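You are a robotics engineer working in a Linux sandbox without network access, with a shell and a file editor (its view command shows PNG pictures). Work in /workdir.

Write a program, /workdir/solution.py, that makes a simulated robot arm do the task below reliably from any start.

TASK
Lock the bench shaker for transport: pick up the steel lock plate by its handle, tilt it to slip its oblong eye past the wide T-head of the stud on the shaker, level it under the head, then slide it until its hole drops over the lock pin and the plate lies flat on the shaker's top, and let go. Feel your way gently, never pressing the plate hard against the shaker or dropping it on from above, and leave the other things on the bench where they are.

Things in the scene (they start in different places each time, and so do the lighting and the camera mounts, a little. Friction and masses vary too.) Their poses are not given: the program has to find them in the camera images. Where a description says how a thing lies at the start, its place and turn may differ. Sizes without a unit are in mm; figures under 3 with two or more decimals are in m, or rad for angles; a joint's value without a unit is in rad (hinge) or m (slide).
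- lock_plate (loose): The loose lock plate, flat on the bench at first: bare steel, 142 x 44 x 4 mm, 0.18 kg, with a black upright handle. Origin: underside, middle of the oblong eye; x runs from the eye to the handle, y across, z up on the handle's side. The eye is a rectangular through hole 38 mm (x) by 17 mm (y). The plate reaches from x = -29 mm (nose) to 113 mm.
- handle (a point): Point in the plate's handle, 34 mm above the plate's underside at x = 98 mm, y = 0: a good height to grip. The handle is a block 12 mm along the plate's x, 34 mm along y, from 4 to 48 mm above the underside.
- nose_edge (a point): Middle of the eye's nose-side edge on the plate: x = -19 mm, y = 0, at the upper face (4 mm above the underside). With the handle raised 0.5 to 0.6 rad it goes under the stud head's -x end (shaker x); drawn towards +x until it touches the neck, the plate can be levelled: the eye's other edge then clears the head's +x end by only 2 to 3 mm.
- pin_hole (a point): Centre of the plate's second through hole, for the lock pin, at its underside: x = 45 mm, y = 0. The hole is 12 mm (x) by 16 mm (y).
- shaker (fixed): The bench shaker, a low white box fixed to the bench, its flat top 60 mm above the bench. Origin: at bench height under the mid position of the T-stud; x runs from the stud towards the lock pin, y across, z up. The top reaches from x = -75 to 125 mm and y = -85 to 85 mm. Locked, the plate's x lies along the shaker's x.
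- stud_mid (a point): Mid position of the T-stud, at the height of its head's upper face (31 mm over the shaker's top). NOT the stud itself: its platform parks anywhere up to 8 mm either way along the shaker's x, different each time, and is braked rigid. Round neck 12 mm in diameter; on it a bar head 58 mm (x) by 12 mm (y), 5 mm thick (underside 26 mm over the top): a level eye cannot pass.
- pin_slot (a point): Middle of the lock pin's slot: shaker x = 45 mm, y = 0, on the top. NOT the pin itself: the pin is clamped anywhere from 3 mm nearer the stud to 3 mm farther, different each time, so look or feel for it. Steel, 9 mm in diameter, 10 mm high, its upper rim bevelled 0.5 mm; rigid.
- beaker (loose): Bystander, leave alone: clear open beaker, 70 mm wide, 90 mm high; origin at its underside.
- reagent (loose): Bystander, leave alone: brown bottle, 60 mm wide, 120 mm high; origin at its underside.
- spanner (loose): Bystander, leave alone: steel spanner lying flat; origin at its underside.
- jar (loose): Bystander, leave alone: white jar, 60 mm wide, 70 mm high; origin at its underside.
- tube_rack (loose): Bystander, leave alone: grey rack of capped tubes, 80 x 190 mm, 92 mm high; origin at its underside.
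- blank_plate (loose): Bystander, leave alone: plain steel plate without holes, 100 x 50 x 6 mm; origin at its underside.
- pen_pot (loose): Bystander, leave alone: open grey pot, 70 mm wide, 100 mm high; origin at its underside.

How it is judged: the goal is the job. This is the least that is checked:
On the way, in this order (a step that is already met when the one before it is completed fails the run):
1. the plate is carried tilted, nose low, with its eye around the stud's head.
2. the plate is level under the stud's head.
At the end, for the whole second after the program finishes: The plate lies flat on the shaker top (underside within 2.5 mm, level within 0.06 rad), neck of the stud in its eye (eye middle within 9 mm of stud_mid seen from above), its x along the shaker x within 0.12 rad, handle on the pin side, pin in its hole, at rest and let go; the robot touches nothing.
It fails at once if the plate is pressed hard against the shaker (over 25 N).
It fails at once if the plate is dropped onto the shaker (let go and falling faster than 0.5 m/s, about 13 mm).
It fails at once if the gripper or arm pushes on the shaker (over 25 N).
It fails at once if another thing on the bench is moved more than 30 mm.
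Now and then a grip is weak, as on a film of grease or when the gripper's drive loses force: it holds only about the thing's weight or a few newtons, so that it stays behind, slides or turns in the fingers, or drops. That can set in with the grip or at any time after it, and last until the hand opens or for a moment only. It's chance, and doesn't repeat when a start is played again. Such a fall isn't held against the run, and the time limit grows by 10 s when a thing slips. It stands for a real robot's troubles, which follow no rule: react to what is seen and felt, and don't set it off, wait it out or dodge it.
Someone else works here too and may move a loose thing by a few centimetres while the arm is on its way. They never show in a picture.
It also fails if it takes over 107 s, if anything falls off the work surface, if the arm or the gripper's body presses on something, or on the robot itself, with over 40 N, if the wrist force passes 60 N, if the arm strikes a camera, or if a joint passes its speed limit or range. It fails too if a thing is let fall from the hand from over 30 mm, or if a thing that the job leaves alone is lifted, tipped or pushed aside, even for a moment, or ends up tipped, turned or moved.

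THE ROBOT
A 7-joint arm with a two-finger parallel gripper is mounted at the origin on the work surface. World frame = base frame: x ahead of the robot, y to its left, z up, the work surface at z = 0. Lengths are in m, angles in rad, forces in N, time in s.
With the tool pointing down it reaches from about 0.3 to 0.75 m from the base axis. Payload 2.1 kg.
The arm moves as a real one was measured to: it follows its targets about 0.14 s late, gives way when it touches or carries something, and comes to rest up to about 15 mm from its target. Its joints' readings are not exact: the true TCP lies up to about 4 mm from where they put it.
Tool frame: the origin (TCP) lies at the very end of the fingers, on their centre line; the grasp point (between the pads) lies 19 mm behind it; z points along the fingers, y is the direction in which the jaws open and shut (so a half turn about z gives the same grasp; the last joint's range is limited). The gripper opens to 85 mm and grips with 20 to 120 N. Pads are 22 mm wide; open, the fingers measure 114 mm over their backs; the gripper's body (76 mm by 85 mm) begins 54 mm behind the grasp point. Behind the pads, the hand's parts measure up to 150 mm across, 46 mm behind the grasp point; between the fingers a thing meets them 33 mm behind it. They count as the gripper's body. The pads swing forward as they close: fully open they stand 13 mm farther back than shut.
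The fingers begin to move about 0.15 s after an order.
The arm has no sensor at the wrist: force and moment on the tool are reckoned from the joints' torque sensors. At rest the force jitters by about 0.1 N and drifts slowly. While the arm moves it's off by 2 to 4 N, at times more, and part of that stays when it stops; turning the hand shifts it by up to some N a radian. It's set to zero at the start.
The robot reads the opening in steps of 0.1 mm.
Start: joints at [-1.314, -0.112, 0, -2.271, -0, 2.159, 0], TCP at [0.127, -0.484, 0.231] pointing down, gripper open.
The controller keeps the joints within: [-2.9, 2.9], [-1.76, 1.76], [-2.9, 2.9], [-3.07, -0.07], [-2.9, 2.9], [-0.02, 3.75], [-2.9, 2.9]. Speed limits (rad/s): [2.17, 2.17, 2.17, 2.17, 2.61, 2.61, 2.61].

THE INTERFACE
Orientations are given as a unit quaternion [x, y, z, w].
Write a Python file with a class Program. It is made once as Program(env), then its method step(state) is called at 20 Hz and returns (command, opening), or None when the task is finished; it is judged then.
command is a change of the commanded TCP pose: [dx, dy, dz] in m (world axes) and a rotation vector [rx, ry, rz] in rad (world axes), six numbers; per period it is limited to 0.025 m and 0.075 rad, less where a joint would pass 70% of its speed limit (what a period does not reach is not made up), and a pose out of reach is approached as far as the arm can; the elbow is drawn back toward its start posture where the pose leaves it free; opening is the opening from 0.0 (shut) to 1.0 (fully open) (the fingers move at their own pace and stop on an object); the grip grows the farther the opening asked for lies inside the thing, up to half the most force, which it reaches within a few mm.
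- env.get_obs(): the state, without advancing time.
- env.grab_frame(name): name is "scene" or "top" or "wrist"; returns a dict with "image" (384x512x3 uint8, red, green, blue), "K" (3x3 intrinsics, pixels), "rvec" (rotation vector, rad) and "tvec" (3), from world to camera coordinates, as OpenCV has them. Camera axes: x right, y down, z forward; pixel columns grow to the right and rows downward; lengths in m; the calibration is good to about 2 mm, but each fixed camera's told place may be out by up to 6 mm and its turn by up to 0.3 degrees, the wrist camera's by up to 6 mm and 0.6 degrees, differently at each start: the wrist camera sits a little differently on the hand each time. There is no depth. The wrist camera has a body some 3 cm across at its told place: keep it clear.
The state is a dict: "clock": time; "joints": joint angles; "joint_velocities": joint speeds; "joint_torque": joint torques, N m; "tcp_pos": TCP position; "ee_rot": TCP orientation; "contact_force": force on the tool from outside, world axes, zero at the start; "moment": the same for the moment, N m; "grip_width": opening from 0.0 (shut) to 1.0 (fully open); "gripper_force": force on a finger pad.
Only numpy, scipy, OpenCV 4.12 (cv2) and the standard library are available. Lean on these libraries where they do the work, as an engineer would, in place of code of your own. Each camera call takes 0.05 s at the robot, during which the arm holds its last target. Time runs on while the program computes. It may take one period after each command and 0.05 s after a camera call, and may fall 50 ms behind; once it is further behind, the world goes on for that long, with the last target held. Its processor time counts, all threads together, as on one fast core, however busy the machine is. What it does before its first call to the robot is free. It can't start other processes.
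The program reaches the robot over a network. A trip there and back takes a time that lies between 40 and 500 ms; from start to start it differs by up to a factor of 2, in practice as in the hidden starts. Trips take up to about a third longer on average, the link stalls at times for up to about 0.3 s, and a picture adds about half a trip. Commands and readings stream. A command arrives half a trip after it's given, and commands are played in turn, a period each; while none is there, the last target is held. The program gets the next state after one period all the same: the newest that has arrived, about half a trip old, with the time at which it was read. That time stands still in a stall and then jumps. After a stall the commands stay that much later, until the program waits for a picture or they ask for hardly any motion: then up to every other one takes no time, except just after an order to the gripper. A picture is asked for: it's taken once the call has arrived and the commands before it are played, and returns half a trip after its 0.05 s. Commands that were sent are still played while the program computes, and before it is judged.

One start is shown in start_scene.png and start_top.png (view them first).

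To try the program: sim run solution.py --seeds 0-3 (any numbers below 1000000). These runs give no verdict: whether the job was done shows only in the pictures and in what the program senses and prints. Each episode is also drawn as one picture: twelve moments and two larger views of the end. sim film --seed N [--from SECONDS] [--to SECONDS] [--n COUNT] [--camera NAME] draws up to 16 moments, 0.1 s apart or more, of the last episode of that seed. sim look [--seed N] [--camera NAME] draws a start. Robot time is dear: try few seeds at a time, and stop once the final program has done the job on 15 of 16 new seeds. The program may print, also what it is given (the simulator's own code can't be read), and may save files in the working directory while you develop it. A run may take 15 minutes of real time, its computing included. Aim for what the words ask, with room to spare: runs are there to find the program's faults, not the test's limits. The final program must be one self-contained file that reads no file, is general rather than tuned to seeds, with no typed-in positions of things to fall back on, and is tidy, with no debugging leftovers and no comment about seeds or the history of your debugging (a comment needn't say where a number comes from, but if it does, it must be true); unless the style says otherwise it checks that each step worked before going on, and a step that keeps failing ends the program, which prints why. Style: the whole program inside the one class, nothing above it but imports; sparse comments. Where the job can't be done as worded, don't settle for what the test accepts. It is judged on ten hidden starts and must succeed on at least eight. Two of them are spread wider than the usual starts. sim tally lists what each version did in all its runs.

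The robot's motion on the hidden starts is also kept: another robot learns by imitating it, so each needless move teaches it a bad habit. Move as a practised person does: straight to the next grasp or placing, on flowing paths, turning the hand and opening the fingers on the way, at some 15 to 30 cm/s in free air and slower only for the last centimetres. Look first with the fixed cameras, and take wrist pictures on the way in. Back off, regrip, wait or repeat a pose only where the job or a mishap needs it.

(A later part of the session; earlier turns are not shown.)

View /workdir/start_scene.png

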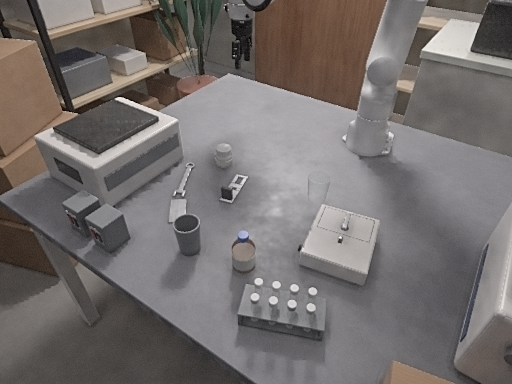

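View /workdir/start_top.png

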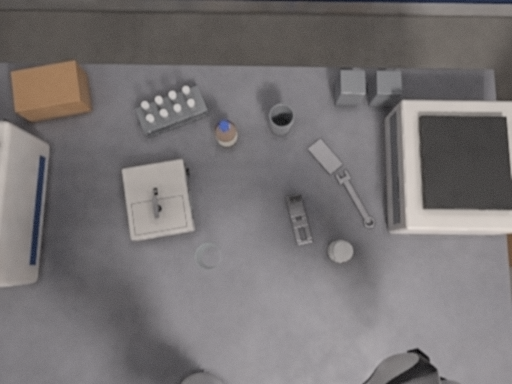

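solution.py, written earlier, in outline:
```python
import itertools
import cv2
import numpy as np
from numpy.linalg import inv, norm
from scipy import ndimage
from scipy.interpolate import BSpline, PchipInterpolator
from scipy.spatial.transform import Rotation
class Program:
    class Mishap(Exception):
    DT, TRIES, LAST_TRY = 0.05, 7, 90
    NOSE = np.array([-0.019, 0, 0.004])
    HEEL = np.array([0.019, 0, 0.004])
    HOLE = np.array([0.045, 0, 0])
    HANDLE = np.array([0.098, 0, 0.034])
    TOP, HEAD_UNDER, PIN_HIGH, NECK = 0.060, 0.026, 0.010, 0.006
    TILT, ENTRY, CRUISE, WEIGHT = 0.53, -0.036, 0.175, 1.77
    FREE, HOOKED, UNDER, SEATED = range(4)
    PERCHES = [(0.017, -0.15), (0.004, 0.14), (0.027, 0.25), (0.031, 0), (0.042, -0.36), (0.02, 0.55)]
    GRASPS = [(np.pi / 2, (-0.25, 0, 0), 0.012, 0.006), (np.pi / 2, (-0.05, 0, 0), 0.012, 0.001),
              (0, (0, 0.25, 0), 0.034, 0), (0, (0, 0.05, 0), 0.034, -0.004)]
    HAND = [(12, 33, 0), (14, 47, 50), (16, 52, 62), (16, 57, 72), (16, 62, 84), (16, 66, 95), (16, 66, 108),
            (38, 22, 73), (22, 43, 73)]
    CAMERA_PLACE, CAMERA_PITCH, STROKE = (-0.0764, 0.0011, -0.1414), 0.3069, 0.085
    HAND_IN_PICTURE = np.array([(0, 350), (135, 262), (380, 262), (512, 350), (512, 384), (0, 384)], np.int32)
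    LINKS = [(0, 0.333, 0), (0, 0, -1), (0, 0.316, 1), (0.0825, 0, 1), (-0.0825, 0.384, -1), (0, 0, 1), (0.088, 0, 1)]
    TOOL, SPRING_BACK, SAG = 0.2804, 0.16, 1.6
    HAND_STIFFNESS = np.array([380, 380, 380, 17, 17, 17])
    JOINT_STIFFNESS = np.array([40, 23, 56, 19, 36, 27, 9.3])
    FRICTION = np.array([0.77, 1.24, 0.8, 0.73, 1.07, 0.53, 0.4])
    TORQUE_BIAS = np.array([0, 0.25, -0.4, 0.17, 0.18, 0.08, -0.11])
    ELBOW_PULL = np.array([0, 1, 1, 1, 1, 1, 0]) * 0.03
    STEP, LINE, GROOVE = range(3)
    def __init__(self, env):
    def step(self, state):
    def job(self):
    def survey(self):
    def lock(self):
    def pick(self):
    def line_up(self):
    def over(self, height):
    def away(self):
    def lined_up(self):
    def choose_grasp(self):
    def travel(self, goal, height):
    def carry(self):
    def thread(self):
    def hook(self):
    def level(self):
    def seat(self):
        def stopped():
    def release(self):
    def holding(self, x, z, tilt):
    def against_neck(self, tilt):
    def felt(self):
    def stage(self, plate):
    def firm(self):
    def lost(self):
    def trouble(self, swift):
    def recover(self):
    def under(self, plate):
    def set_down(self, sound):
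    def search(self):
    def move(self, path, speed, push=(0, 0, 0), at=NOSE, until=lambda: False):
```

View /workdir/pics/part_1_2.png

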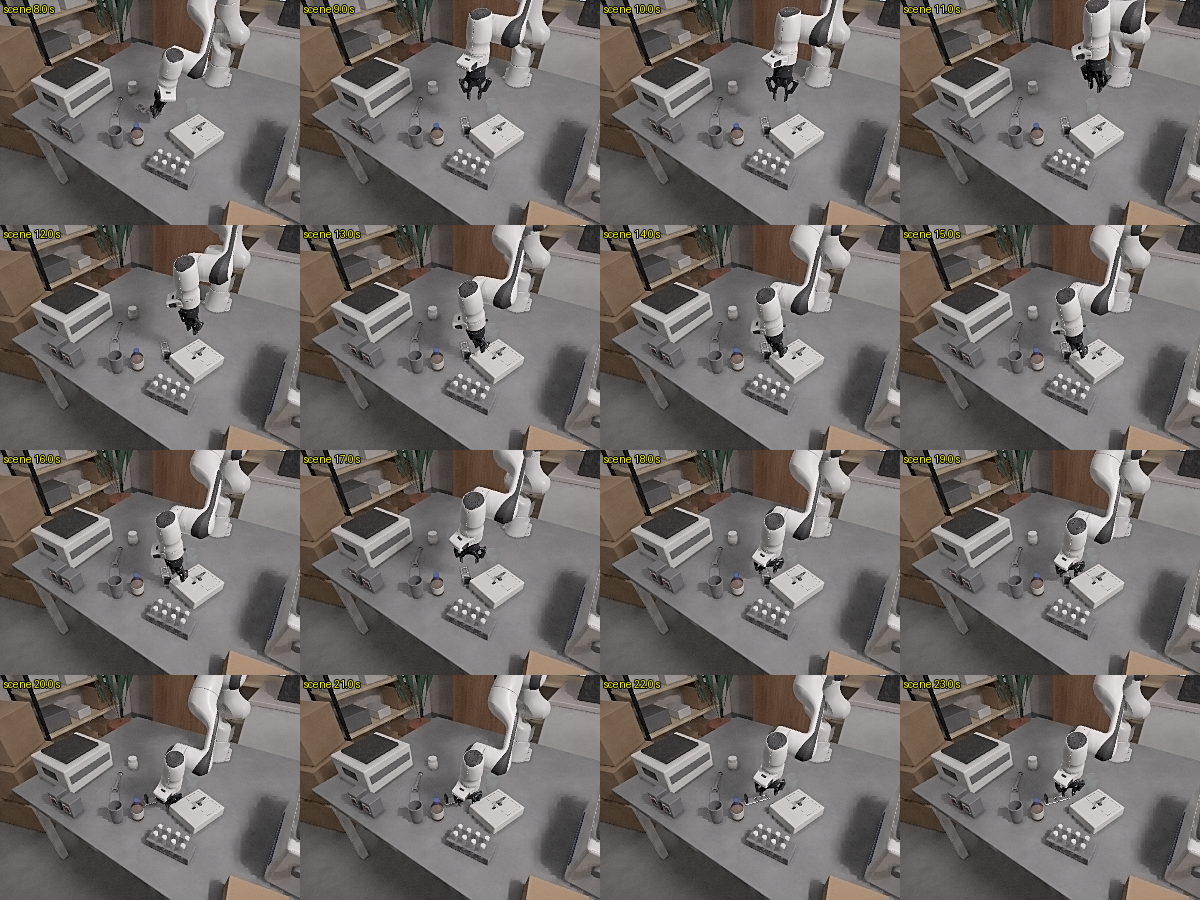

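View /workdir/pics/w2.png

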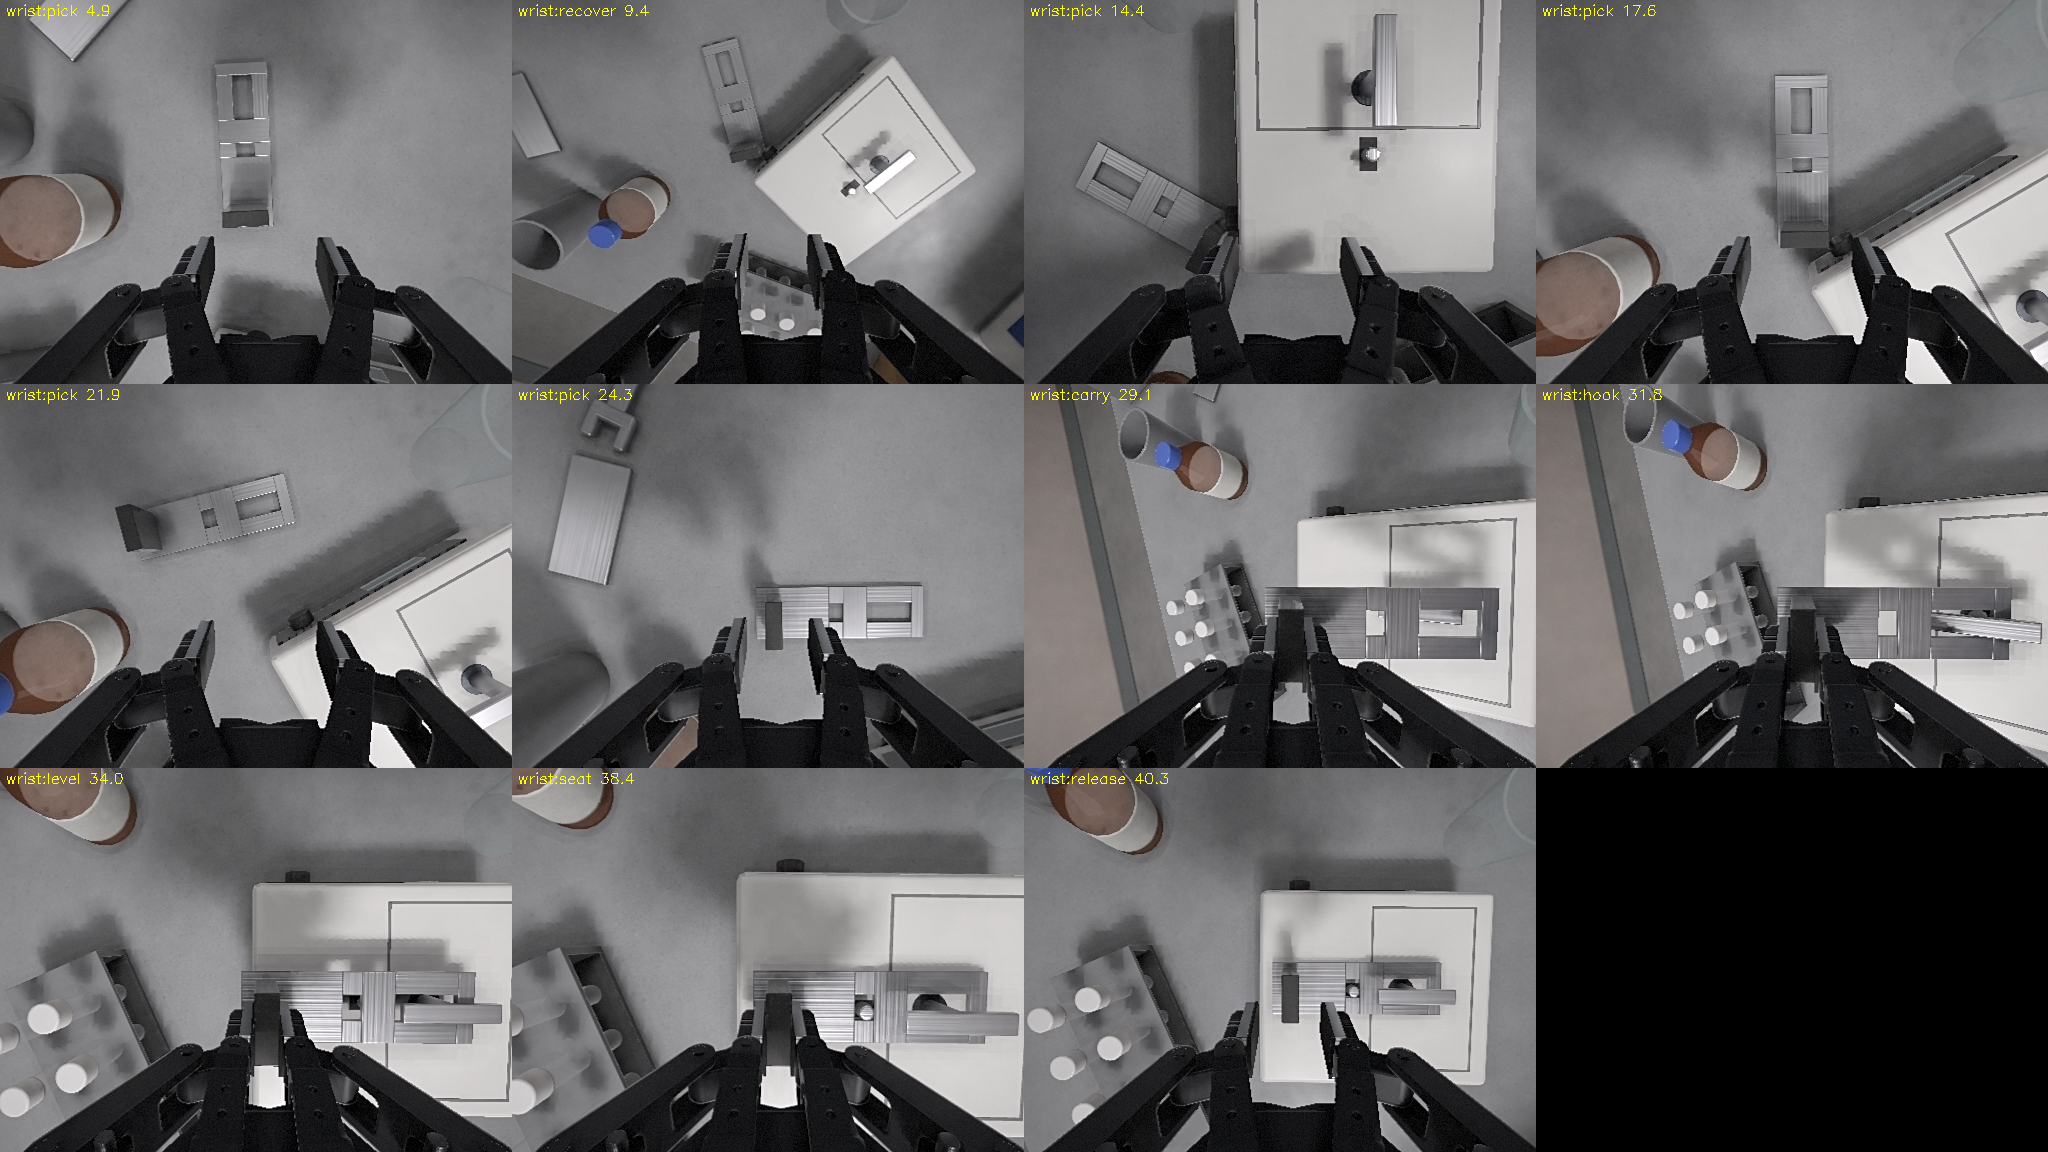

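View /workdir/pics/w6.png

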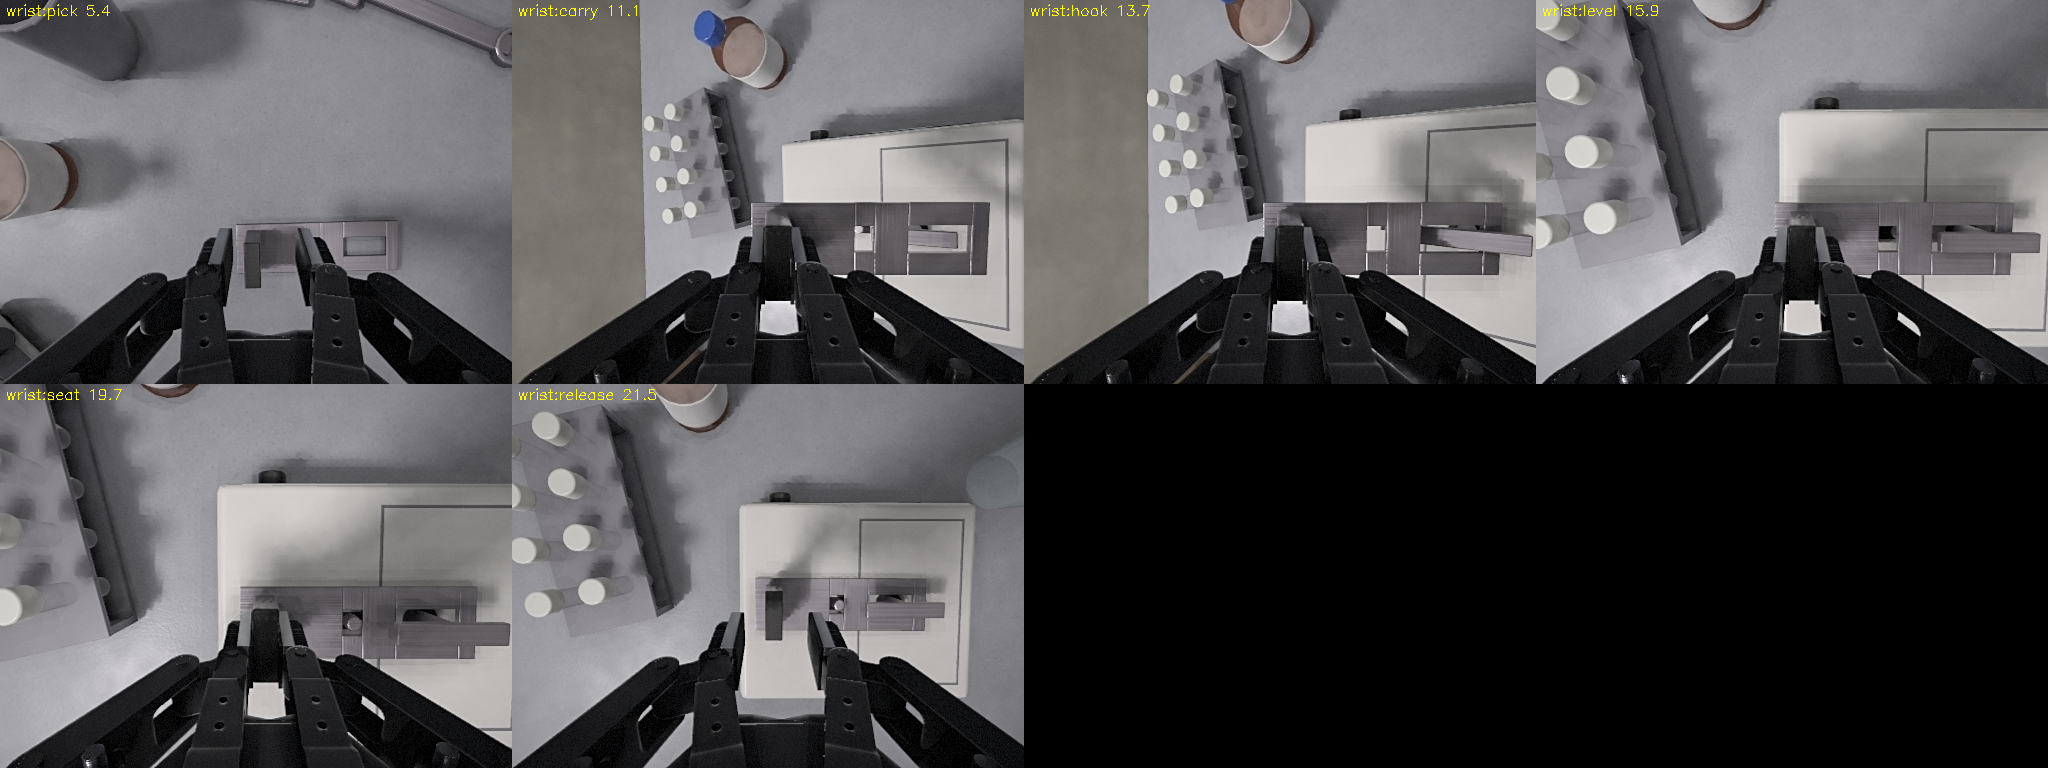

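```bash
cd /workdir; sim film --seed 6 --from 6.4 --to 14 --n 16 --camera wrist; sim film --seed 10 --from 20 --to 27 --n 16 --camera wrist;  sim film --seed 19 --from 11 --to 24 --n 16 --camera wrist
```

```text
picture: /workdir/pics/part_2_6.png
picture: /workdir/pics/part_3_10.png
picture: /workdir/pics/part_4_19.png
```

View /workdir/pics/part_2_6.png

View /workdir/pics/part_3_10.png

View /workdir/pics/part_4_19.png

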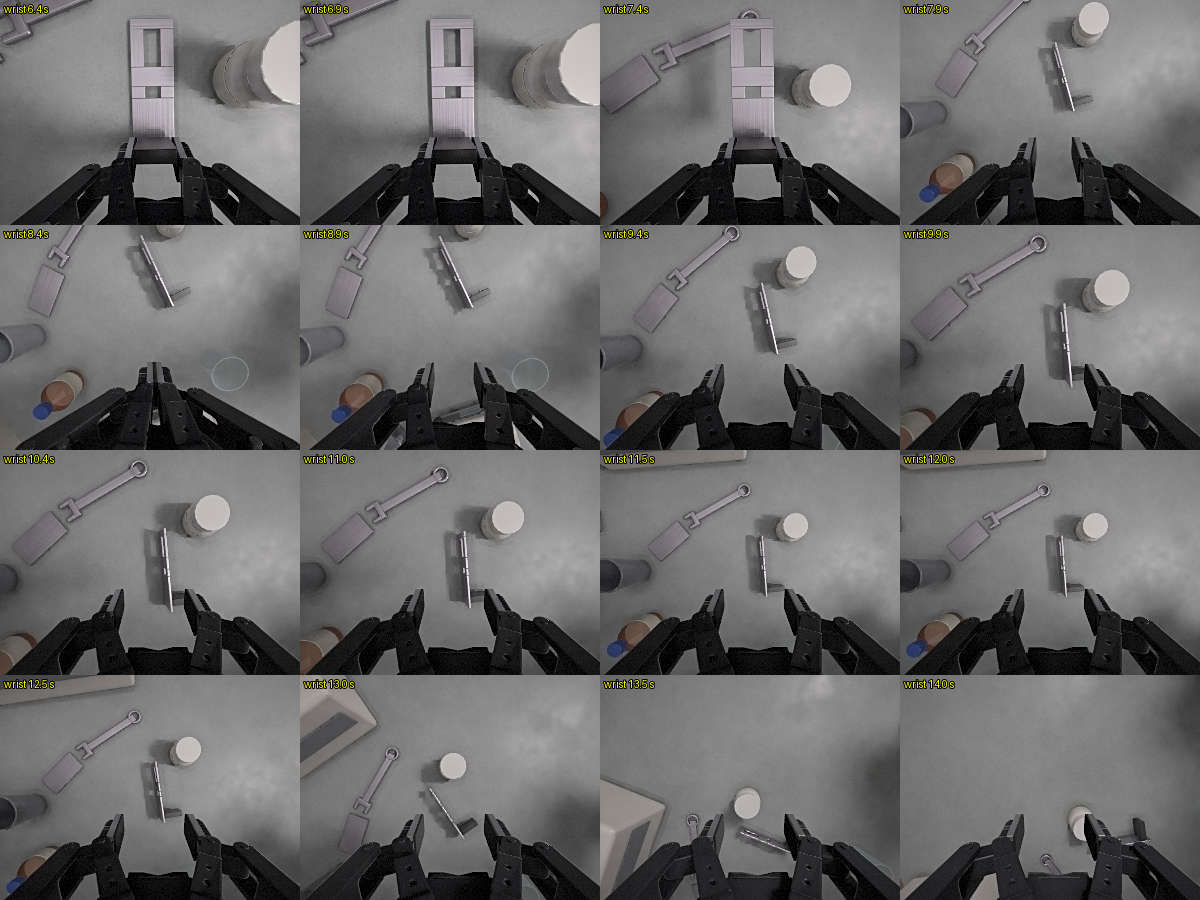

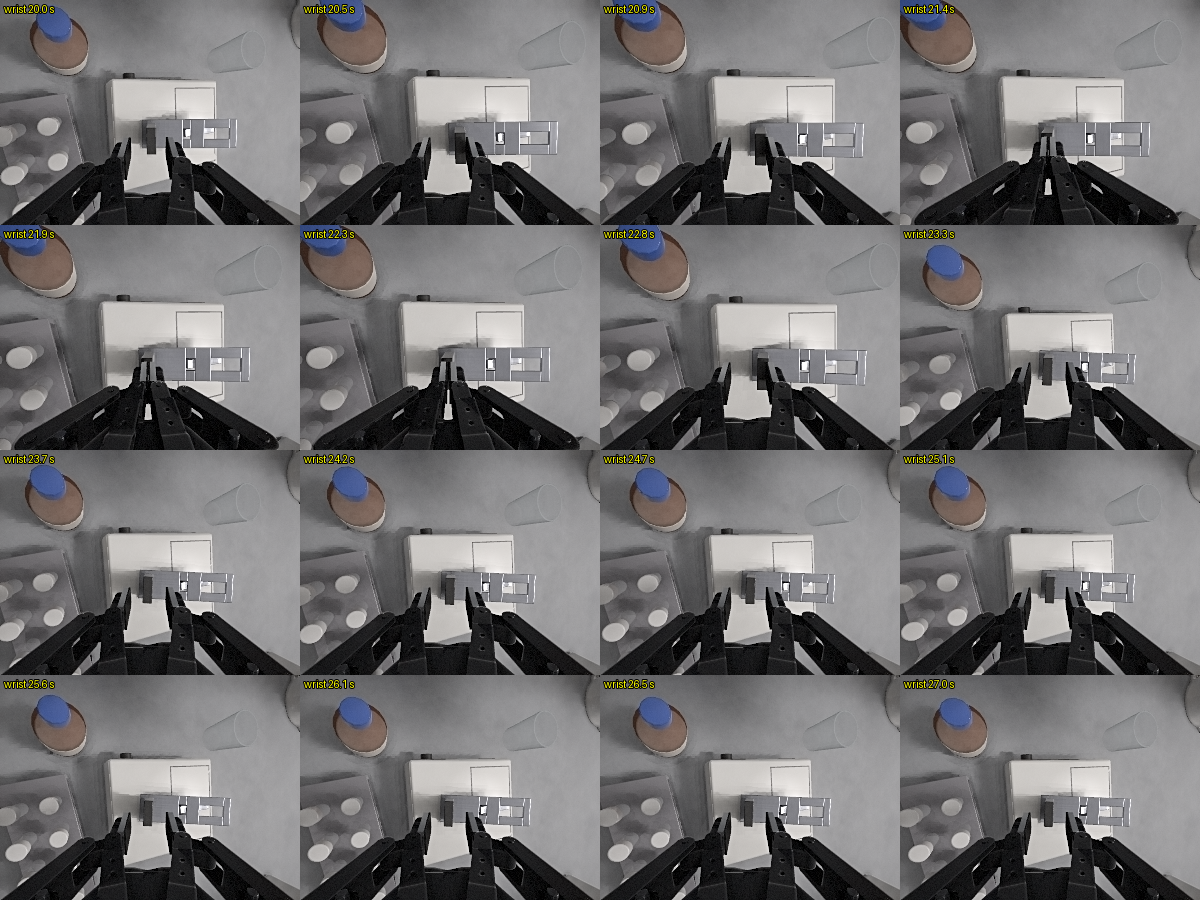

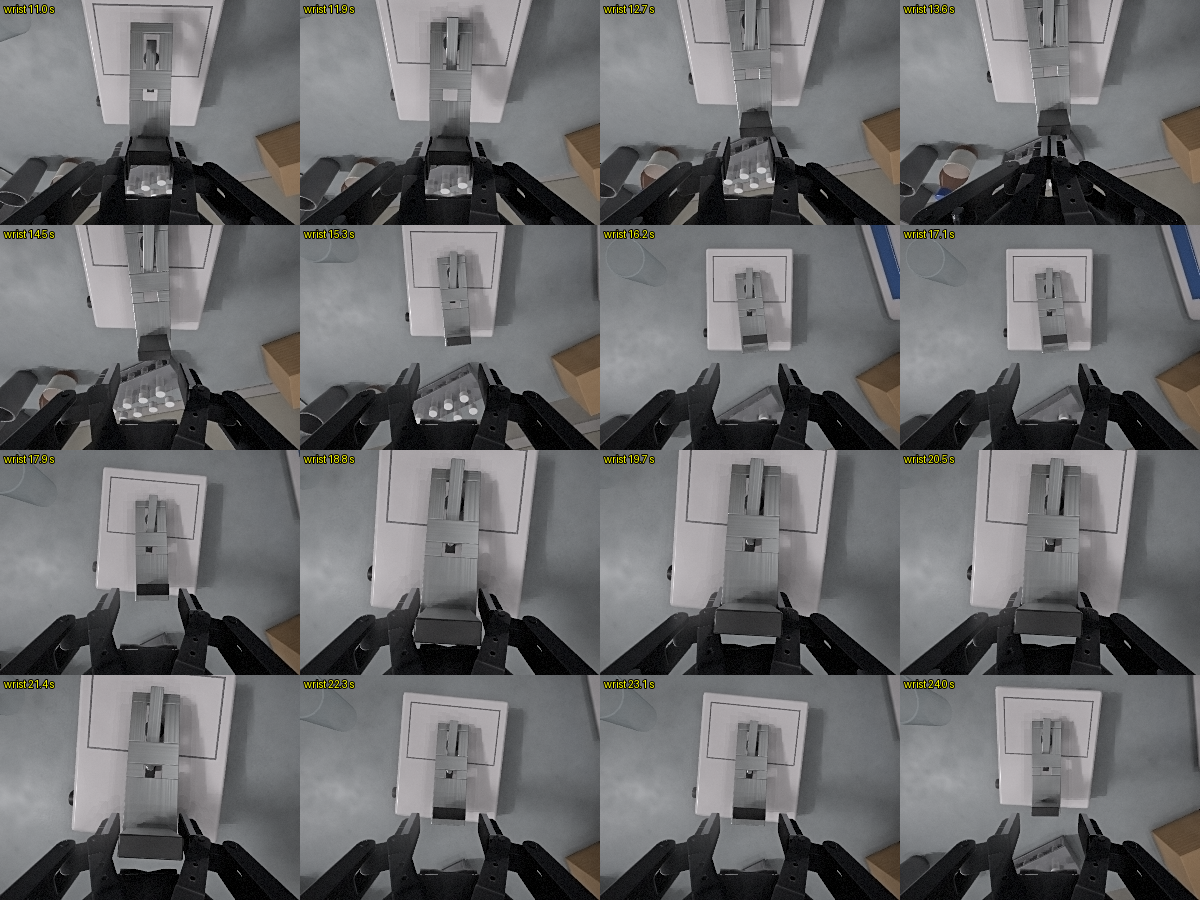

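```bash
cd /workdir; export OMP_NUM_THREADS=1; cat > dsc.py <<'E'
import pickle,sys,numpy as np
from solution import Program as P
from scipy.spatial.transform import Rotation as R
np.set_printoptions(precision=1,suppress=True,linewidth=200)
log,fr=pickle.load(open(f'data/run{sys.argv[1]}.pkl','rb'));t0,t1=map(float,sys.argv[2:4])
for l in log[::3]:
    s=l[0]
    if t0<s['clock']<t1:
        X=np.linalg.inv(l[8]);print('%.2f'%s['clock'],l[3],'tgt',P.apply(X,l[4][:3,3])*1e3,'tcp',P.apply(X,s['tcp_pos'])*1e3,'F',X[:3,:3]@s['contact_force'],'%.0f'%(s['grip_width']*85),np.array(s['joints']))
E
python3 dsc.py 10 13 32; python3 dsc.py 2 17 22
```

```text
13.13 release tgt [89.4 -5.  93.9] tcp [91.1 -6.8 97.6] F [ 3.7 -0.6  2.3] 0 [ 0.2  0.3  0.  -2.1 -0.9  2.5 -0.2]
13.21 release tgt [ 89.4  -5.  101.2] tcp [92.8 -6.4 98.2] F [ 3.  -2.1  3. ] 0 [ 0.2  0.3  0.  -2.1 -0.9  2.5 -0.2]
13.45 release tgt [ 89.4  -5.  119. ] tcp [92.9 -5.7 97. ] F [ 4.6 -1.3  0.6] 13 [ 0.2  0.3  0.  -2.1 -0.9  2.5 -0.2]
13.60 release tgt [ 89.7  -5.  140.8] tcp [92.2 -5.5 96.3] F [ 4.6 -1.1  2.4] 34 [ 0.2  0.3  0.  -2.1 -0.9  2.5 -0.2]
13.73 release tgt [ 91.2  -5.  151.1] tcp [91.7 -5.7 95.7] F [ 4.2 -1.1  2.4] 35 [ 0.3  0.3  0.  -2.1 -0.9  2.5 -0.2]
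13.90 release tgt [ 93.3  -4.9 153.8] tcp [91.4 -5.7 96.7] F [ 5.6 -0.8  1.7] 35 [ 0.3  0.3 -0.  -2.1 -0.9  2.5 -0.2]
14.03 release tgt [ 95.6  -4.8 155.1] tcp [ 91.3  -5.6 103.2] F [ 4.6 -1.8  0.2] 35 [ 0.3  0.3 -0.  -2.1 -0.9  2.5 -0.3]
14.19 release tgt [ 97.3  -4.7 155.5] tcp [ 91.7  -4.3 124.1] F [ 4.1 -0.5  0.1] 35 [ 0.3  0.2 -0.  -2.1 -0.8  2.4 -0.3]
14.35 release tgt [ 98.   -4.7 155.6] tcp [ 90.1  -5.5 145.4] F [ 3.3 -1.5  2.4] 35 [ 0.3  0.2 -0.  -2.  -0.7  2.4 -0.5]
15.28 pick tgt [ 49.8  -3.  148.9] tcp [ 55.1  -5.  147.6] F [ 3.3 -1.2  1.7] 35 [ 0.2  0.5  0.  -1.5 -0.2  1.9 -1. ]
15.93 pick tgt [ 50.7  -3.1 149.2] tcp [ 54.7  -4.5 149.3] F [ 3.9 -1.9  0.9] 35 [ 0.2  0.5  0.  -1.5 -0.2  1.9 -1. ]
16.07 pick tgt [ 54.2  -3.3 149.6] tcp [ 54.7  -4.6 149.3] F [ 3.8 -2.   1. ] 35 [ 0.2  0.5  0.  -1.5 -0.2  1.9 -1. ]
16.25 pick tgt [ 59.6  -3.5 147.7] tcp [ 54.7  -4.6 149.3] F [ 3.9 -2.   0.9] 35 [ 0.2  0.5  0.  -1.5 -0.2  1.9 -1. ]
16.36 pick tgt [ 65.7  -3.8 142.9] tcp [ 54.6  -4.5 149.2] F [ 4.1 -1.9  1. ] 35 [ 0.2  0.5  0.  -1.5 -0.2  1.9 -1. ]
16.52 pick tgt [ 72.3  -4.  135. ] tcp [ 52.3  -4.6 148.9] F [ 3.8 -1.   0.7] 35 [ 0.2  0.5  0.  -1.5 -0.2  1.9 -1. ]
16.67 pick tgt [ 79.1  -4.2 124.3] tcp [ 47.3  -5.8 149.3] F [ 2.6 -2.8  0.8] 35 [ 0.2  0.5  0.  -1.5 -0.2  1.8 -1. ]
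16.85 pick tgt [ 85.5  -4.4 112.5] tcp [ 46.8  -9.8 151. ] F [ 1.6 -2.1  3.2] 35 [ 0.2  0.6  0.  -1.4 -0.2  1.7 -1.1]
16.99 pick tgt [ 88.7  -4.5 106.2] tcp [ 52.8 -11.9 148.6] F [ 3.5 -3.6  1.8] 35 [ 0.2  0.6  0.  -1.2 -0.1  1.5 -1.1]
17.12 pick tgt [ 90.8  -4.5 101.8] tcp [ 59.9 -12.5 142.3] F [ 3.8 -2.4  1.5] 35 [ 0.2  0.7  0.  -1.1 -0.1  1.5 -1.1]
17.28 pick tgt [92.7 -4.6 97.7] tcp [ 69.2 -12.  130.7] F [ 3.  -3.3  1. ] 35 [ 0.1  0.9  0.  -0.9 -0.1  1.3 -1.1]
17.36 pick tgt [93.6 -4.6 95.7] tcp [ 73.  -11.7 125.4] F [ 2.1 -2.   1.1] 35 [ 0.1  0.9  0.  -0.8 -0.1  1.3 -1.1]
17.60 pick tgt [95.1 -4.6 92.2] tcp [ 86.3  -8.5 104.5] F [ 4.1 -1.6  0.2] 35 [ 0.1  1.1  0.  -0.6 -0.1  1.2 -1.2]
17.73 pick tgt [97.2 -4.7 87.6] tcp [89.2 -7.4 99.5] F [ 3.2 -1.9  0.4] 35 [ 0.1  1.1  0.  -0.6 -0.1  1.2 -1.2]
17.89 pick tgt [98.  -4.7 85.6] tcp [90.2 -6.9 98. ] F [ 3.9 -1.1  0.1] 35 [ 0.1  1.1  0.  -0.5 -0.1  1.2 -1.2]
18.95 pick tgt [99.1 -2.6 84.8] tcp [98.7 -6.2 82.7] F [ 2.5 -3.3 -0.2] 35 [ 0.1  1.1  0.  -0.6 -0.1  1.2 -1.2]
19.09 pick tgt [99.1 -2.6 84.8] tcp [98.7 -6.2 82.7] F [ 2.5 -3.4 -0.1] 35 [ 0.1  1.1  0.  -0.6 -0.1  1.2 -1.2]
19.24 pick tgt [98.9 -2.9 84.6] tcp [98.7 -6.2 82.7] F [ 2.3 -3.3 -0.2] 35 [ 0.1  1.1  0.  -0.6 -0.1  1.2 -1.2]
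19.40 pick tgt [98.8 -3.2 84.2] tcp [98.7 -6.2 82.7] F [ 2.3 -3.2 -0. ] 35 [ 0.1  1.1  0.  -0.6 -0.1  1.2 -1.2]
19.54 pick tgt [98.5 -3.7 82.5] tcp [98.7 -6.1 82.7] F [ 2.5 -3.7  0.8] 35 [ 0.1  1.1  0.  -0.6 -0.1  1.2 -1.1]
19.71 pick tgt [98.1 -4.4 71.7] tcp [99.4 -5.9 81.6] F [ 2.8 -2.4  0.5] 35 [ 0.1  1.1  0.  -0.6 -0.1  1.3 -1.1]
19.87 pick tgt [98.  -4.6 54. ] tcp [98.1 -6.6 82.6] F [ 1.7 -2.9  0.4] 35 [ 0.1  1.1  0.  -0.6 -0.1  1.2 -1.1]
19.98 pick tgt [98.  -4.7 36.4] tcp [98.2 -6.5 83. ] F [ 2.5 -2.4  0.4] 35 [ 0.1  1.1  0.  -0.6 -0.1  1.3 -1.1]
20.17 pick tgt [98.  -4.7 21.9] tcp [99.1 -6.4 80.7] F [ 2.9 -1.5  1.8] 35 [ 0.1  1.1  0.  -0.6 -0.1  1.3 -1.1]
20.27 pick tgt [98.  -4.7 16.1] tcp [101.   -6.7  77.8] F [ 3.1 -1.2  2.3] 35 [ 0.1  1.1  0.  -0.7 -0.1  1.3 -1.1]
20.43 pick tgt [98.  -4.7 15.6] tcp [106.   -6.7  64.3] F [ 2.1 -0.9  2.8] 35 [ 0.1  1.   0.  -0.8 -0.1  1.4 -1.1]
20.56 pick tgt [98.  -4.7 15.6] tcp [107.3  -8.1  49.3] F [-2.5 -0.4 25.1] 35 [ 0.1  1.   0.  -0.9 -0.1  1.4 -1.1]
20.77 pick tgt [98.  -4.7 15.6] tcp [105.5  -8.   49.4] F [ 4.  -1.6 17.7] 35 [ 0.1  0.9  0.  -1.  -0.1  1.5 -1.1]
20.91 pick tgt [98.  -4.7 15.6] tcp [105.3  -8.1  49.4] F [ 6.  -1.5 20.1] 35 [ 0.1  0.9  0.  -1.  -0.1  1.5 -1.1]
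21.06 pick tgt [98.  -4.7 15.6] tcp [105.2  -8.2  49.5] F [ 5.8 -1.  20.9] 35 [ 0.1  0.9  0.  -1.  -0.1  1.5 -1.1]
21.18 pick tgt [98.  -4.7 15.6] tcp [100.5  -8.   50.2] F [-2.9 -1.8 21.8] 23 [ 0.1  0.9  0.  -1.1 -0.1  1.5 -1.1]
21.30 pick tgt [98.  -4.7 15.6] tcp [93.3 -7.5 50.1] F [ 2.6 -0.3 25.2] 6 [ 0.1  0.9  0.  -1.1 -0.1  1.5 -1.1]
21.51 pick tgt [98.  -4.7 15.6] tcp [91.5 -7.8 50.3] F [-0.5  0.3 20.2] 0 [ 0.1  0.9  0.  -1.1 -0.1  1.5 -1.1]
21.63 release tgt [98.  -4.7 15.6] tcp [91.5 -7.7 50.3] F [-0.5  0.3 20.3] 0 [ 0.1  0.9  0.  -1.1 -0.1  1.5 -1.1]
21.74 release tgt [98.  -4.7 15.6] tcp [91.5 -7.8 50.3] F [-0.4  0.3 20.2] 0 [ 0.1  0.9  0.  -1.1 -0.1  1.5 -1.1]
21.96 release tgt [98.  -4.7 15.6] tcp [91.5 -7.8 50.3] F [-0.5  0.3 20.3] 0 [ 0.1  0.9  0.  -1.1 -0.1  1.5 -1.1]
22.11 release tgt [98.  -4.7 17.5] tcp [91.5 -7.8 50.3] F [-0.6  0.1 20.4] 0 [ 0.1  0.9  0.  -1.1 -0.1  1.5 -1.1]
22.26 release tgt [98.  -4.7 28.6] tcp [91.5 -7.8 50.4] F [-0.3  0.2 20.4] 0 [ 0.1  0.9  0.  -1.1 -0.1  1.5 -1.1]
22.40 release tgt [98.  -4.7 48.9] tcp [97.2 -7.8 50.6] F [ 8.   2.3 19.9] 15 [ 0.1  0.9  0.  -1.1 -0.1  1.5 -1.1]
22.56 release tgt [98.  -4.7 70.3] tcp [107.   -8.9  50.4] F [10.6  1.  22.2] 35 [ 0.1  0.9  0.  -1.1 -0.1  1.6 -1.1]
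22.71 release tgt [98.  -4.7 82.4] tcp [107.2  -9.4  50.8] F [ 8.8  1.  15.3] 35 [ 0.1  0.9  0.  -1.1 -0.1  1.6 -1.1]
22.85 release tgt [98.  -4.7 85.3] tcp [107.2 -10.9  51.2] F [ 7.8 -0.2  8.3] 35 [ 0.1  0.9  0.  -1.  -0.1  1.5 -1.1]
22.99 release tgt [98.  -4.7 85.9] tcp [101.6 -15.6  51.6] F [ 3.4 -0.8  0.1] 35 [ 0.1  0.9 -0.  -1.  -0.1  1.5 -1.1]
23.17 release tgt [98.  -4.7 86.3] tcp [ 93.8 -18.5  62.2] F [ 3.8 -1.7  0.9] 35 [ 0.1  1.  -0.  -0.9 -0.1  1.4 -1.1]
23.29 release tgt [98.  -4.7 86.6] tcp [ 91.9 -17.9  76.8] F [ 3.3 -2.9  0.4] 35 [ 0.1  1.  -0.  -0.8 -0.1  1.3 -1.1]
23.46 release tgt [98.  -4.7 86.8] tcp [ 91.1 -13.1  86.6] F [ 3.5 -2.9  1.2] 35 [ 0.1  1.  -0.  -0.8 -0.1  1.3 -1.1]
23.62 release tgt [98.  -4.7 87. ] tcp [ 92.4 -11.3  85.3] F [ 3.3 -1.4  1.4] 35 [ 0.1  1.  -0.  -0.8 -0.1  1.3 -1.1]
23.74 release tgt [98.  -4.7 87.2] tcp [ 92.3 -11.3  84.1] F [ 4.1 -1.2 -0.2] 35 [ 0.1  1.  -0.  -0.7 -0.1  1.3 -1.1]
23.92 release tgt [98.  -4.7 87.6] tcp [ 94.8 -12.2  83.5] F [ 3.9 -1.4  1.2] 35 [ 0.1  1.1 -0.  -0.7 -0.1  1.3 -1.1]
24.00 release tgt [98.  -4.7 88.1] tcp [ 95.  -12.7  83.6] F [ 2.3 -1.3  1.6] 35 [ 0.1  1.1 -0.  -0.7 -0.1  1.3 -1.1]
24.18 release tgt [98.  -4.7 88.7] tcp [ 95.1 -12.9  83.7] F [ 2.6 -1.5  0.8] 35 [ 0.1  1.1 -0.  -0.7 -0.1  1.3 -1.1]
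24.36 release tgt [98.  -4.7 89.4] tcp [ 95.2 -13.   83.7] F [ 2.5 -1.5  1.4] 35 [ 0.1  1.1 -0.  -0.7 -0.1  1.3 -1.1]
24.50 release tgt [98.  -4.7 90.3] tcp [ 95.3 -13.2  84. ] F [ 2.7 -1.3  1.6] 35 [ 0.1  1.1 -0.  -0.7 -0.1  1.3 -1.1]
24.66 release tgt [98.  -4.7 91.4] tcp [ 95.2 -13.   85.7] F [ 2.  -1.4  2.2] 35 [ 0.1  1.1 -0.  -0.7 -0.1  1.3 -1.1]
24.82 release tgt [98.  -4.7 92.9] tcp [ 95.5 -12.6  86.1] F [ 1.8 -1.1  2.3] 35 [ 0.1  1.1 -0.  -0.7 -0.   1.3 -1.1]
24.96 release tgt [98.  -4.7 94.5] tcp [ 95.5 -12.6  86. ] F [ 2.3 -1.5  2.1] 35 [ 0.1  1.1 -0.  -0.7 -0.   1.3 -1.1]
25.11 release tgt [98.  -4.7 95.4] tcp [ 95.2 -11.9  85.9] F [ 2.3 -1.   1.2] 35 [ 0.1  1.1 -0.  -0.7 -0.   1.3 -1.1]
25.20 release tgt [98.  -4.7 95.6] tcp [ 95.1 -11.6  86.2] F [ 2.8 -1.7  0.5] 35 [ 0.1  1.1 -0.  -0.7 -0.   1.3 -1.1]
26.22 pick tgt [98.6  0.9 96.4] tcp [94.6 -7.2 95.5] F [ 2.9 -1.6  0.2] 35 [ 0.1  1.1 -0.  -0.6 -0.   1.2 -1.1]
26.27 pick tgt [98.6  0.7 96.4] tcp [94.6 -7.2 95.5] F [ 3.  -1.9  0. ] 35 [ 0.1  1.1 -0.  -0.6 -0.   1.2 -1.1]
26.54 pick tgt [98.6  0.4 96.3] tcp [94.6 -7.2 95.5] F [ 3.4 -1.8  0.3] 35 [ 0.1  1.1 -0.  -0.6 -0.   1.2 -1.1]
26.70 pick tgt [98.6  0.3 96.3] tcp [94.6 -7.2 95.5] F [ 3.3 -1.7  0.2] 35 [ 0.1  1.1 -0.  -0.6 -0.   1.2 -1.1]
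26.85 pick tgt [98.6  0.1 96.3] tcp [94.5 -7.5 95.7] F [ 1.9 -1.5 -0.2] 35 [ 0.1  1.1 -0.  -0.6 -0.   1.2 -1.1]
26.98 pick tgt [98.5  0.  96.2] tcp [94.7 -7.7 96. ] F [ 2.1 -2.2  0.2] 35 [ 0.1  1.1 -0.  -0.6 -0.   1.2 -1.1]
27.15 pick tgt [98.5 -0.1 96.1] tcp [94.9 -7.9 96. ] F [ 2.5 -2.3 -0.1] 35 [ 0.1  1.1 -0.  -0.6 -0.   1.2 -1.1]
27.30 pick tgt [98.5 -0.4 96. ] tcp [94.1 -6.3 95.1] F [ 2.6 -0.8  0.4] 35 [ 0.1  1.1 -0.  -0.6 -0.   1.2 -1.1]
27.43 pick tgt [98.5 -0.7 95.8] tcp [94.5 -7.2 94.9] F [ 2.4 -1.6  0. ] 35 [ 0.1  1.1 -0.  -0.6 -0.   1.2 -1.1]
27.56 pick tgt [98.4 -1.  95.5] tcp [94.4 -7.2 94.8] F [ 2.6 -0.7 -0.2] 35 [ 0.1  1.1 -0.  -0.6 -0.   1.2 -1.1]
27.75 pick tgt [98.4 -1.1 95.3] tcp [94.6 -7.5 94.8] F [ 3.2 -1.5  0.3] 35 [ 0.1  1.1 -0.  -0.6 -0.   1.2 -1.1]
27.90 pick tgt [98.4 -1.2 95.2] tcp [94.2 -7.7 95.4] F [ 3.  -1.7  0.6] 35 [ 0.1  1.1 -0.  -0.6 -0.   1.2 -1.1]
28.05 pick tgt [98.4 -1.2 95.2] tcp [96.7 -6.6 92.2] F [ 3.7 -1.8 -0.6] 35 [ 0.1  1.1 -0.  -0.6 -0.   1.2 -1.1]
28.17 pick tgt [98.4 -1.3 95.1] tcp [96.8 -7.1 91.7] F [ 3.7 -0.5  1.9] 35 [ 0.1  1.1 -0.  -0.6 -0.   1.2 -1.1]
28.36 pick tgt [98.4 -1.4 95. ] tcp [97.1 -7.1 91.4] F [ 3.8 -0.5  2. ] 35 [ 0.1  1.1 -0.  -0.6 -0.   1.2 -1.1]
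28.45 pick tgt [98.4 -1.5 94.8] tcp [97.1 -6.8 90.2] F [ 2.6 -0.1  1.4] 35 [ 0.1  1.1 -0.  -0.6 -0.   1.2 -1.1]
28.57 pick tgt [98.4 -1.6 94.6] tcp [98.5 -7.4 88.7] F [3.3 0.  2. ] 35 [ 0.1  1.1 -0.  -0.6 -0.   1.2 -1.1]
28.81 pick tgt [98.3 -1.8 94.3] tcp [98.6 -7.8 89.2] F [ 2.5 -0.9  0.6] 35 [ 0.1  1.1 -0.  -0.6 -0.   1.3 -1.1]
28.93 pick tgt [98.3 -2.  93.8] tcp [98.5 -7.8 89.3] F [ 2.9 -1.   0. ] 35 [ 0.1  1.1 -0.  -0.6 -0.   1.3 -1.1]
29.07 pick tgt [98.3 -2.2 93.2] tcp [97.6 -7.9 90.4] F [ 3.6 -1.7 -0.4] 35 [ 0.1  1.1 -0.  -0.6 -0.   1.2 -1.1]
29.15 pick tgt [98.3 -2.4 92.6] tcp [97.5 -7.8 91.3] F [ 3.3 -2.   0.9] 35 [ 0.1  1.1 -0.  -0.6 -0.   1.2 -1.1]
29.38 pick tgt [98.2 -2.6 91.8] tcp [100.1  -7.   88.3] F [ 2.8 -2.1  0.9] 35 [ 0.1  1.1 -0.  -0.6 -0.   1.3 -1.1]
29.54 pick tgt [98.2 -2.8 91. ] tcp [100.2  -7.3  86.6] F [ 2.4 -1.3  0.8] 35 [ 0.1  1.1 -0.  -0.7 -0.   1.3 -1.1]
29.65 pick tgt [98.2 -2.9 90.4] tcp [98.9 -8.1 86.7] F [ 2.6 -2.4  0.3] 35 [ 0.1  1.1 -0.  -0.7 -0.   1.3 -1.1]
29.82 pick tgt [98.2 -3.1 89.5] tcp [97.3 -9.3 86.5] F [ 3.5 -2.3 -0.5] 35 [ 0.1  1.1 -0.  -0.7 -0.   1.3 -1.1]
29.96 pick tgt [98.2 -3.3 88.1] tcp [97.4 -9.4 87.1] F [ 2.6 -1.6 -0.5] 35 [ 0.1  1.1 -0.  -0.7 -0.   1.3 -1.1]
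30.14 pick tgt [98.1 -3.5 86.7] tcp [97.4 -9.1 88.6] F [ 2.8 -1.9  1.2] 35 [ 0.1  1.1 -0.  -0.6 -0.   1.3 -1.1]
30.28 pick tgt [98.1 -3.7 84.4] tcp [99.4 -9.4 85. ] F [ 4.5 -1.4  2.1] 35 [ 0.1  1.1 -0.  -0.7 -0.   1.3 -1.1]
30.38 pick tgt [98.1 -3.8 83.3] tcp [100.  -10.   82.9] F [ 3.1 -1.6  1.3] 35 [ 0.1  1.1 -0.  -0.7 -0.   1.3 -1.1]
30.61 pick tgt [98.1 -3.9 81.8] tcp [100.3 -10.3  82.9] F [ 2.5 -1.7  1.3] 35 [ 0.1  1.1 -0.  -0.7 -0.   1.3 -1.1]
30.71 pick tgt [98.  -4.3 72.1] tcp [100.1 -10.2  83.2] F [ 1.4 -1.6  0.6] 35 [ 0.1  1.1 -0.  -0.7 -0.   1.3 -1.1]
30.88 pick tgt [98.  -4.6 54.5] tcp [101.  -10.6  80.2] F [ 3.1 -1.2  2.5] 35 [ 0.1  1.1 -0.  -0.7 -0.   1.3 -1.1]
31.06 pick tgt [98.  -4.7 36.6] tcp [101.1 -11.1  77.9] F [ 1.7 -0.6  2.6] 35 [ 0.1  1.  -0.  -0.7 -0.   1.3 -1.1]
31.21 pick tgt [98.  -4.7 22. ] tcp [101.8 -11.5  75.3] F [ 2.9 -1.2  1. ] 35 [ 0.1  1.  -0.  -0.8 -0.   1.3 -1.1]
31.34 pick tgt [98.  -4.7 16.1] tcp [102.8 -11.7  72. ] F [ 3.1 -0.7  1.8] 35 [ 0.1  1.  -0.  -0.8 -0.   1.3 -1.1]
31.48 pick tgt [98.  -4.7 15.6] tcp [104.7 -10.6  63.6] F [ 2.  -1.5  0.7] 35 [ 0.1  1.  -0.  -0.8 -0.   1.4 -1.1]
31.65 pick tgt [98.  -4.7 15.6] tcp [105.5 -10.   41.2] F [ 3.2 -0.6  1.9] 35 [ 0.1  1.  -0.  -1.  -0.   1.5 -1.1]
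31.77 pick tgt [98.  -4.7 15.6] tcp [104.  -10.8  24.9] F [ 4.7 -1.6  1.5] 35 [ 0.1  0.9 -0.  -1.  -0.   1.5 -1.1]
31.93 pick tgt [98.  -4.7 15.6] tcp [101.6 -12.1  11.6] F [ 4.1 -1.4  0.8] 35 [ 0.1  0.9 -0.  -1.1 -0.   1.6 -1.1]
17.82 pick tgt [91.7 -4.5 84.9] tcp [90.4 -4.6 79.1] F [ 0.6  2.4 -0.8] 57 [-0.   0.5  0.  -1.9 -0.2  2.1 -0.5]
17.95 pick tgt [92.8 -1.3 77.4] tcp [90.4 -4.6 79.1] F [ 0.4  2.4 -0.8] 57 [-0.   0.5  0.  -1.9 -0.2  2.1 -0.5]
18.13 pick tgt [93.2 -0.3 61.8] tcp [90.5 -4.6 79.1] F [ 0.6  2.4 -0.7] 57 [-0.   0.5  0.  -1.9 -0.2  2.1 -0.5]
18.27 pick tgt [93.3 -0.  44.7] tcp [90.5 -4.7 79.4] F [ 1.1  2.5 -0.3] 57 [-0.   0.5  0.  -1.9 -0.2  2.1 -0.5]
18.43 pick tgt [93.3 -0.  29.1] tcp [91.3 -4.7 80.2] F [0.3 3.5 0.5] 57 [-0.   0.5  0.  -1.9 -0.2  2.1 -0.5]
18.55 pick tgt [93.3 -0.  20.6] tcp [92.5 -2.7 77.3] F [ 0.5  3.7 -1.2] 57 [-0.   0.5  0.  -1.9 -0.2  2.1 -0.5]
18.73 pick tgt [93.3  0.  19.2] tcp [92.8  0.2 62.6] F [ 0.6  2.8 -0.4] 57 [ 0.   0.5  0.  -1.9 -0.2  2.2 -0.5]
18.88 pick tgt [93.3  0.  19.2] tcp [93.4  0.  60.7] F [-2.7  6.6 24.7] 57 [ 0.   0.5  0.  -1.9 -0.2  2.2 -0.5]
18.97 pick tgt [93.3  0.  19.2] tcp [93.3 -0.3 60.7] F [-2.5  8.4 22.8] 57 [ 0.   0.5  0.  -1.9 -0.2  2.2 -0.5]
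19.18 pick tgt [93.3  0.  19.2] tcp [93.2 -0.3 60.6] F [-1.6  8.2 23. ] 57 [ 0.   0.5  0.  -1.9 -0.2  2.2 -0.5]
19.33 pick tgt [93.3  0.  19.2] tcp [93.4 -0.3 60.6] F [-1.3  7.1 23.3] 57 [ 0.   0.5  0.  -1.9 -0.2  2.2 -0.5]
19.48 pick tgt [93.3  0.  19.2] tcp [94.   7.3 62.3] F [-5.4 16.6 33.2] 38 [ 0.   0.5  0.  -1.9 -0.2  2.2 -0.6]
19.62 pick tgt [93.3  0.  19.2] tcp [93.7 14.3 61.4] F [-3.3  5.3  3.8] 17 [ 0.   0.5  0.  -1.9 -0.2  2.2 -0.6]
19.77 pick tgt [93.3  0.  19.2] tcp [97.7  5.5 50.8] F [1.9 2.3 1.9] 0 [ 0.   0.5  0.  -1.9 -0.2  2.2 -0.6]
19.93 release tgt [93.3  0.  19.2] tcp [94.   2.  28.2] F [-7.9 -2.7 12. ] -0 [ 0.   0.6 -0.  -1.9 -0.2  2.2 -0.6]
20.03 release tgt [93.3  0.  19.2] tcp [91.3 -0.1 24.2] F [-1.7  2.7  3.4] 0 [ 0.   0.6 -0.  -1.9 -0.2  2.2 -0.6]
20.23 release tgt [93.3  0.  19.7] tcp [91.3 -0.1 24.1] F [-1.8  3.2  3.3] -0 [ 0.   0.6 -0.  -1.9 -0.2  2.2 -0.6]
20.37 release tgt [93.3  0.  26.6] tcp [91.2 -0.1 24.1] F [-2.   3.3  3.1] -0 [ 0.   0.6 -0.  -1.9 -0.2  2.2 -0.6]
20.52 release tgt [93.3  0.  43.6] tcp [91.2 -1.8 24.5] F [-2.6 -4.   1.7] 7 [ 0.   0.6 -0.  -1.9 -0.2  2.2 -0.6]
20.65 release tgt [93.3  0.  64.3] tcp [89.1 -7.3 24.9] F [-1.1 -1.5  1.5] 26 [ 0.   0.6 -0.  -1.9 -0.2  2.3 -0.6]
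20.82 release tgt [93.3  0.  83.4] tcp [ 84.6 -11.   24.8] F [-6.  -1.8  2. ] 52 [ 0.   0.6 -0.  -1.9 -0.2  2.3 -0.6]
20.97 release tgt [93.3  0.  93.8] tcp [84.8 -8.8 26. ] F [ 0.2  2.  -0.8] 57 [ 0.   0.6 -0.  -1.9 -0.2  2.2 -0.6]
21.06 release tgt [93.3  0.  95.6] tcp [85.4 -7.2 28. ] F [ 0.1  2.4 -3.5] 57 [ 0.   0.6 -0.  -1.9 -0.2  2.2 -0.6]
```

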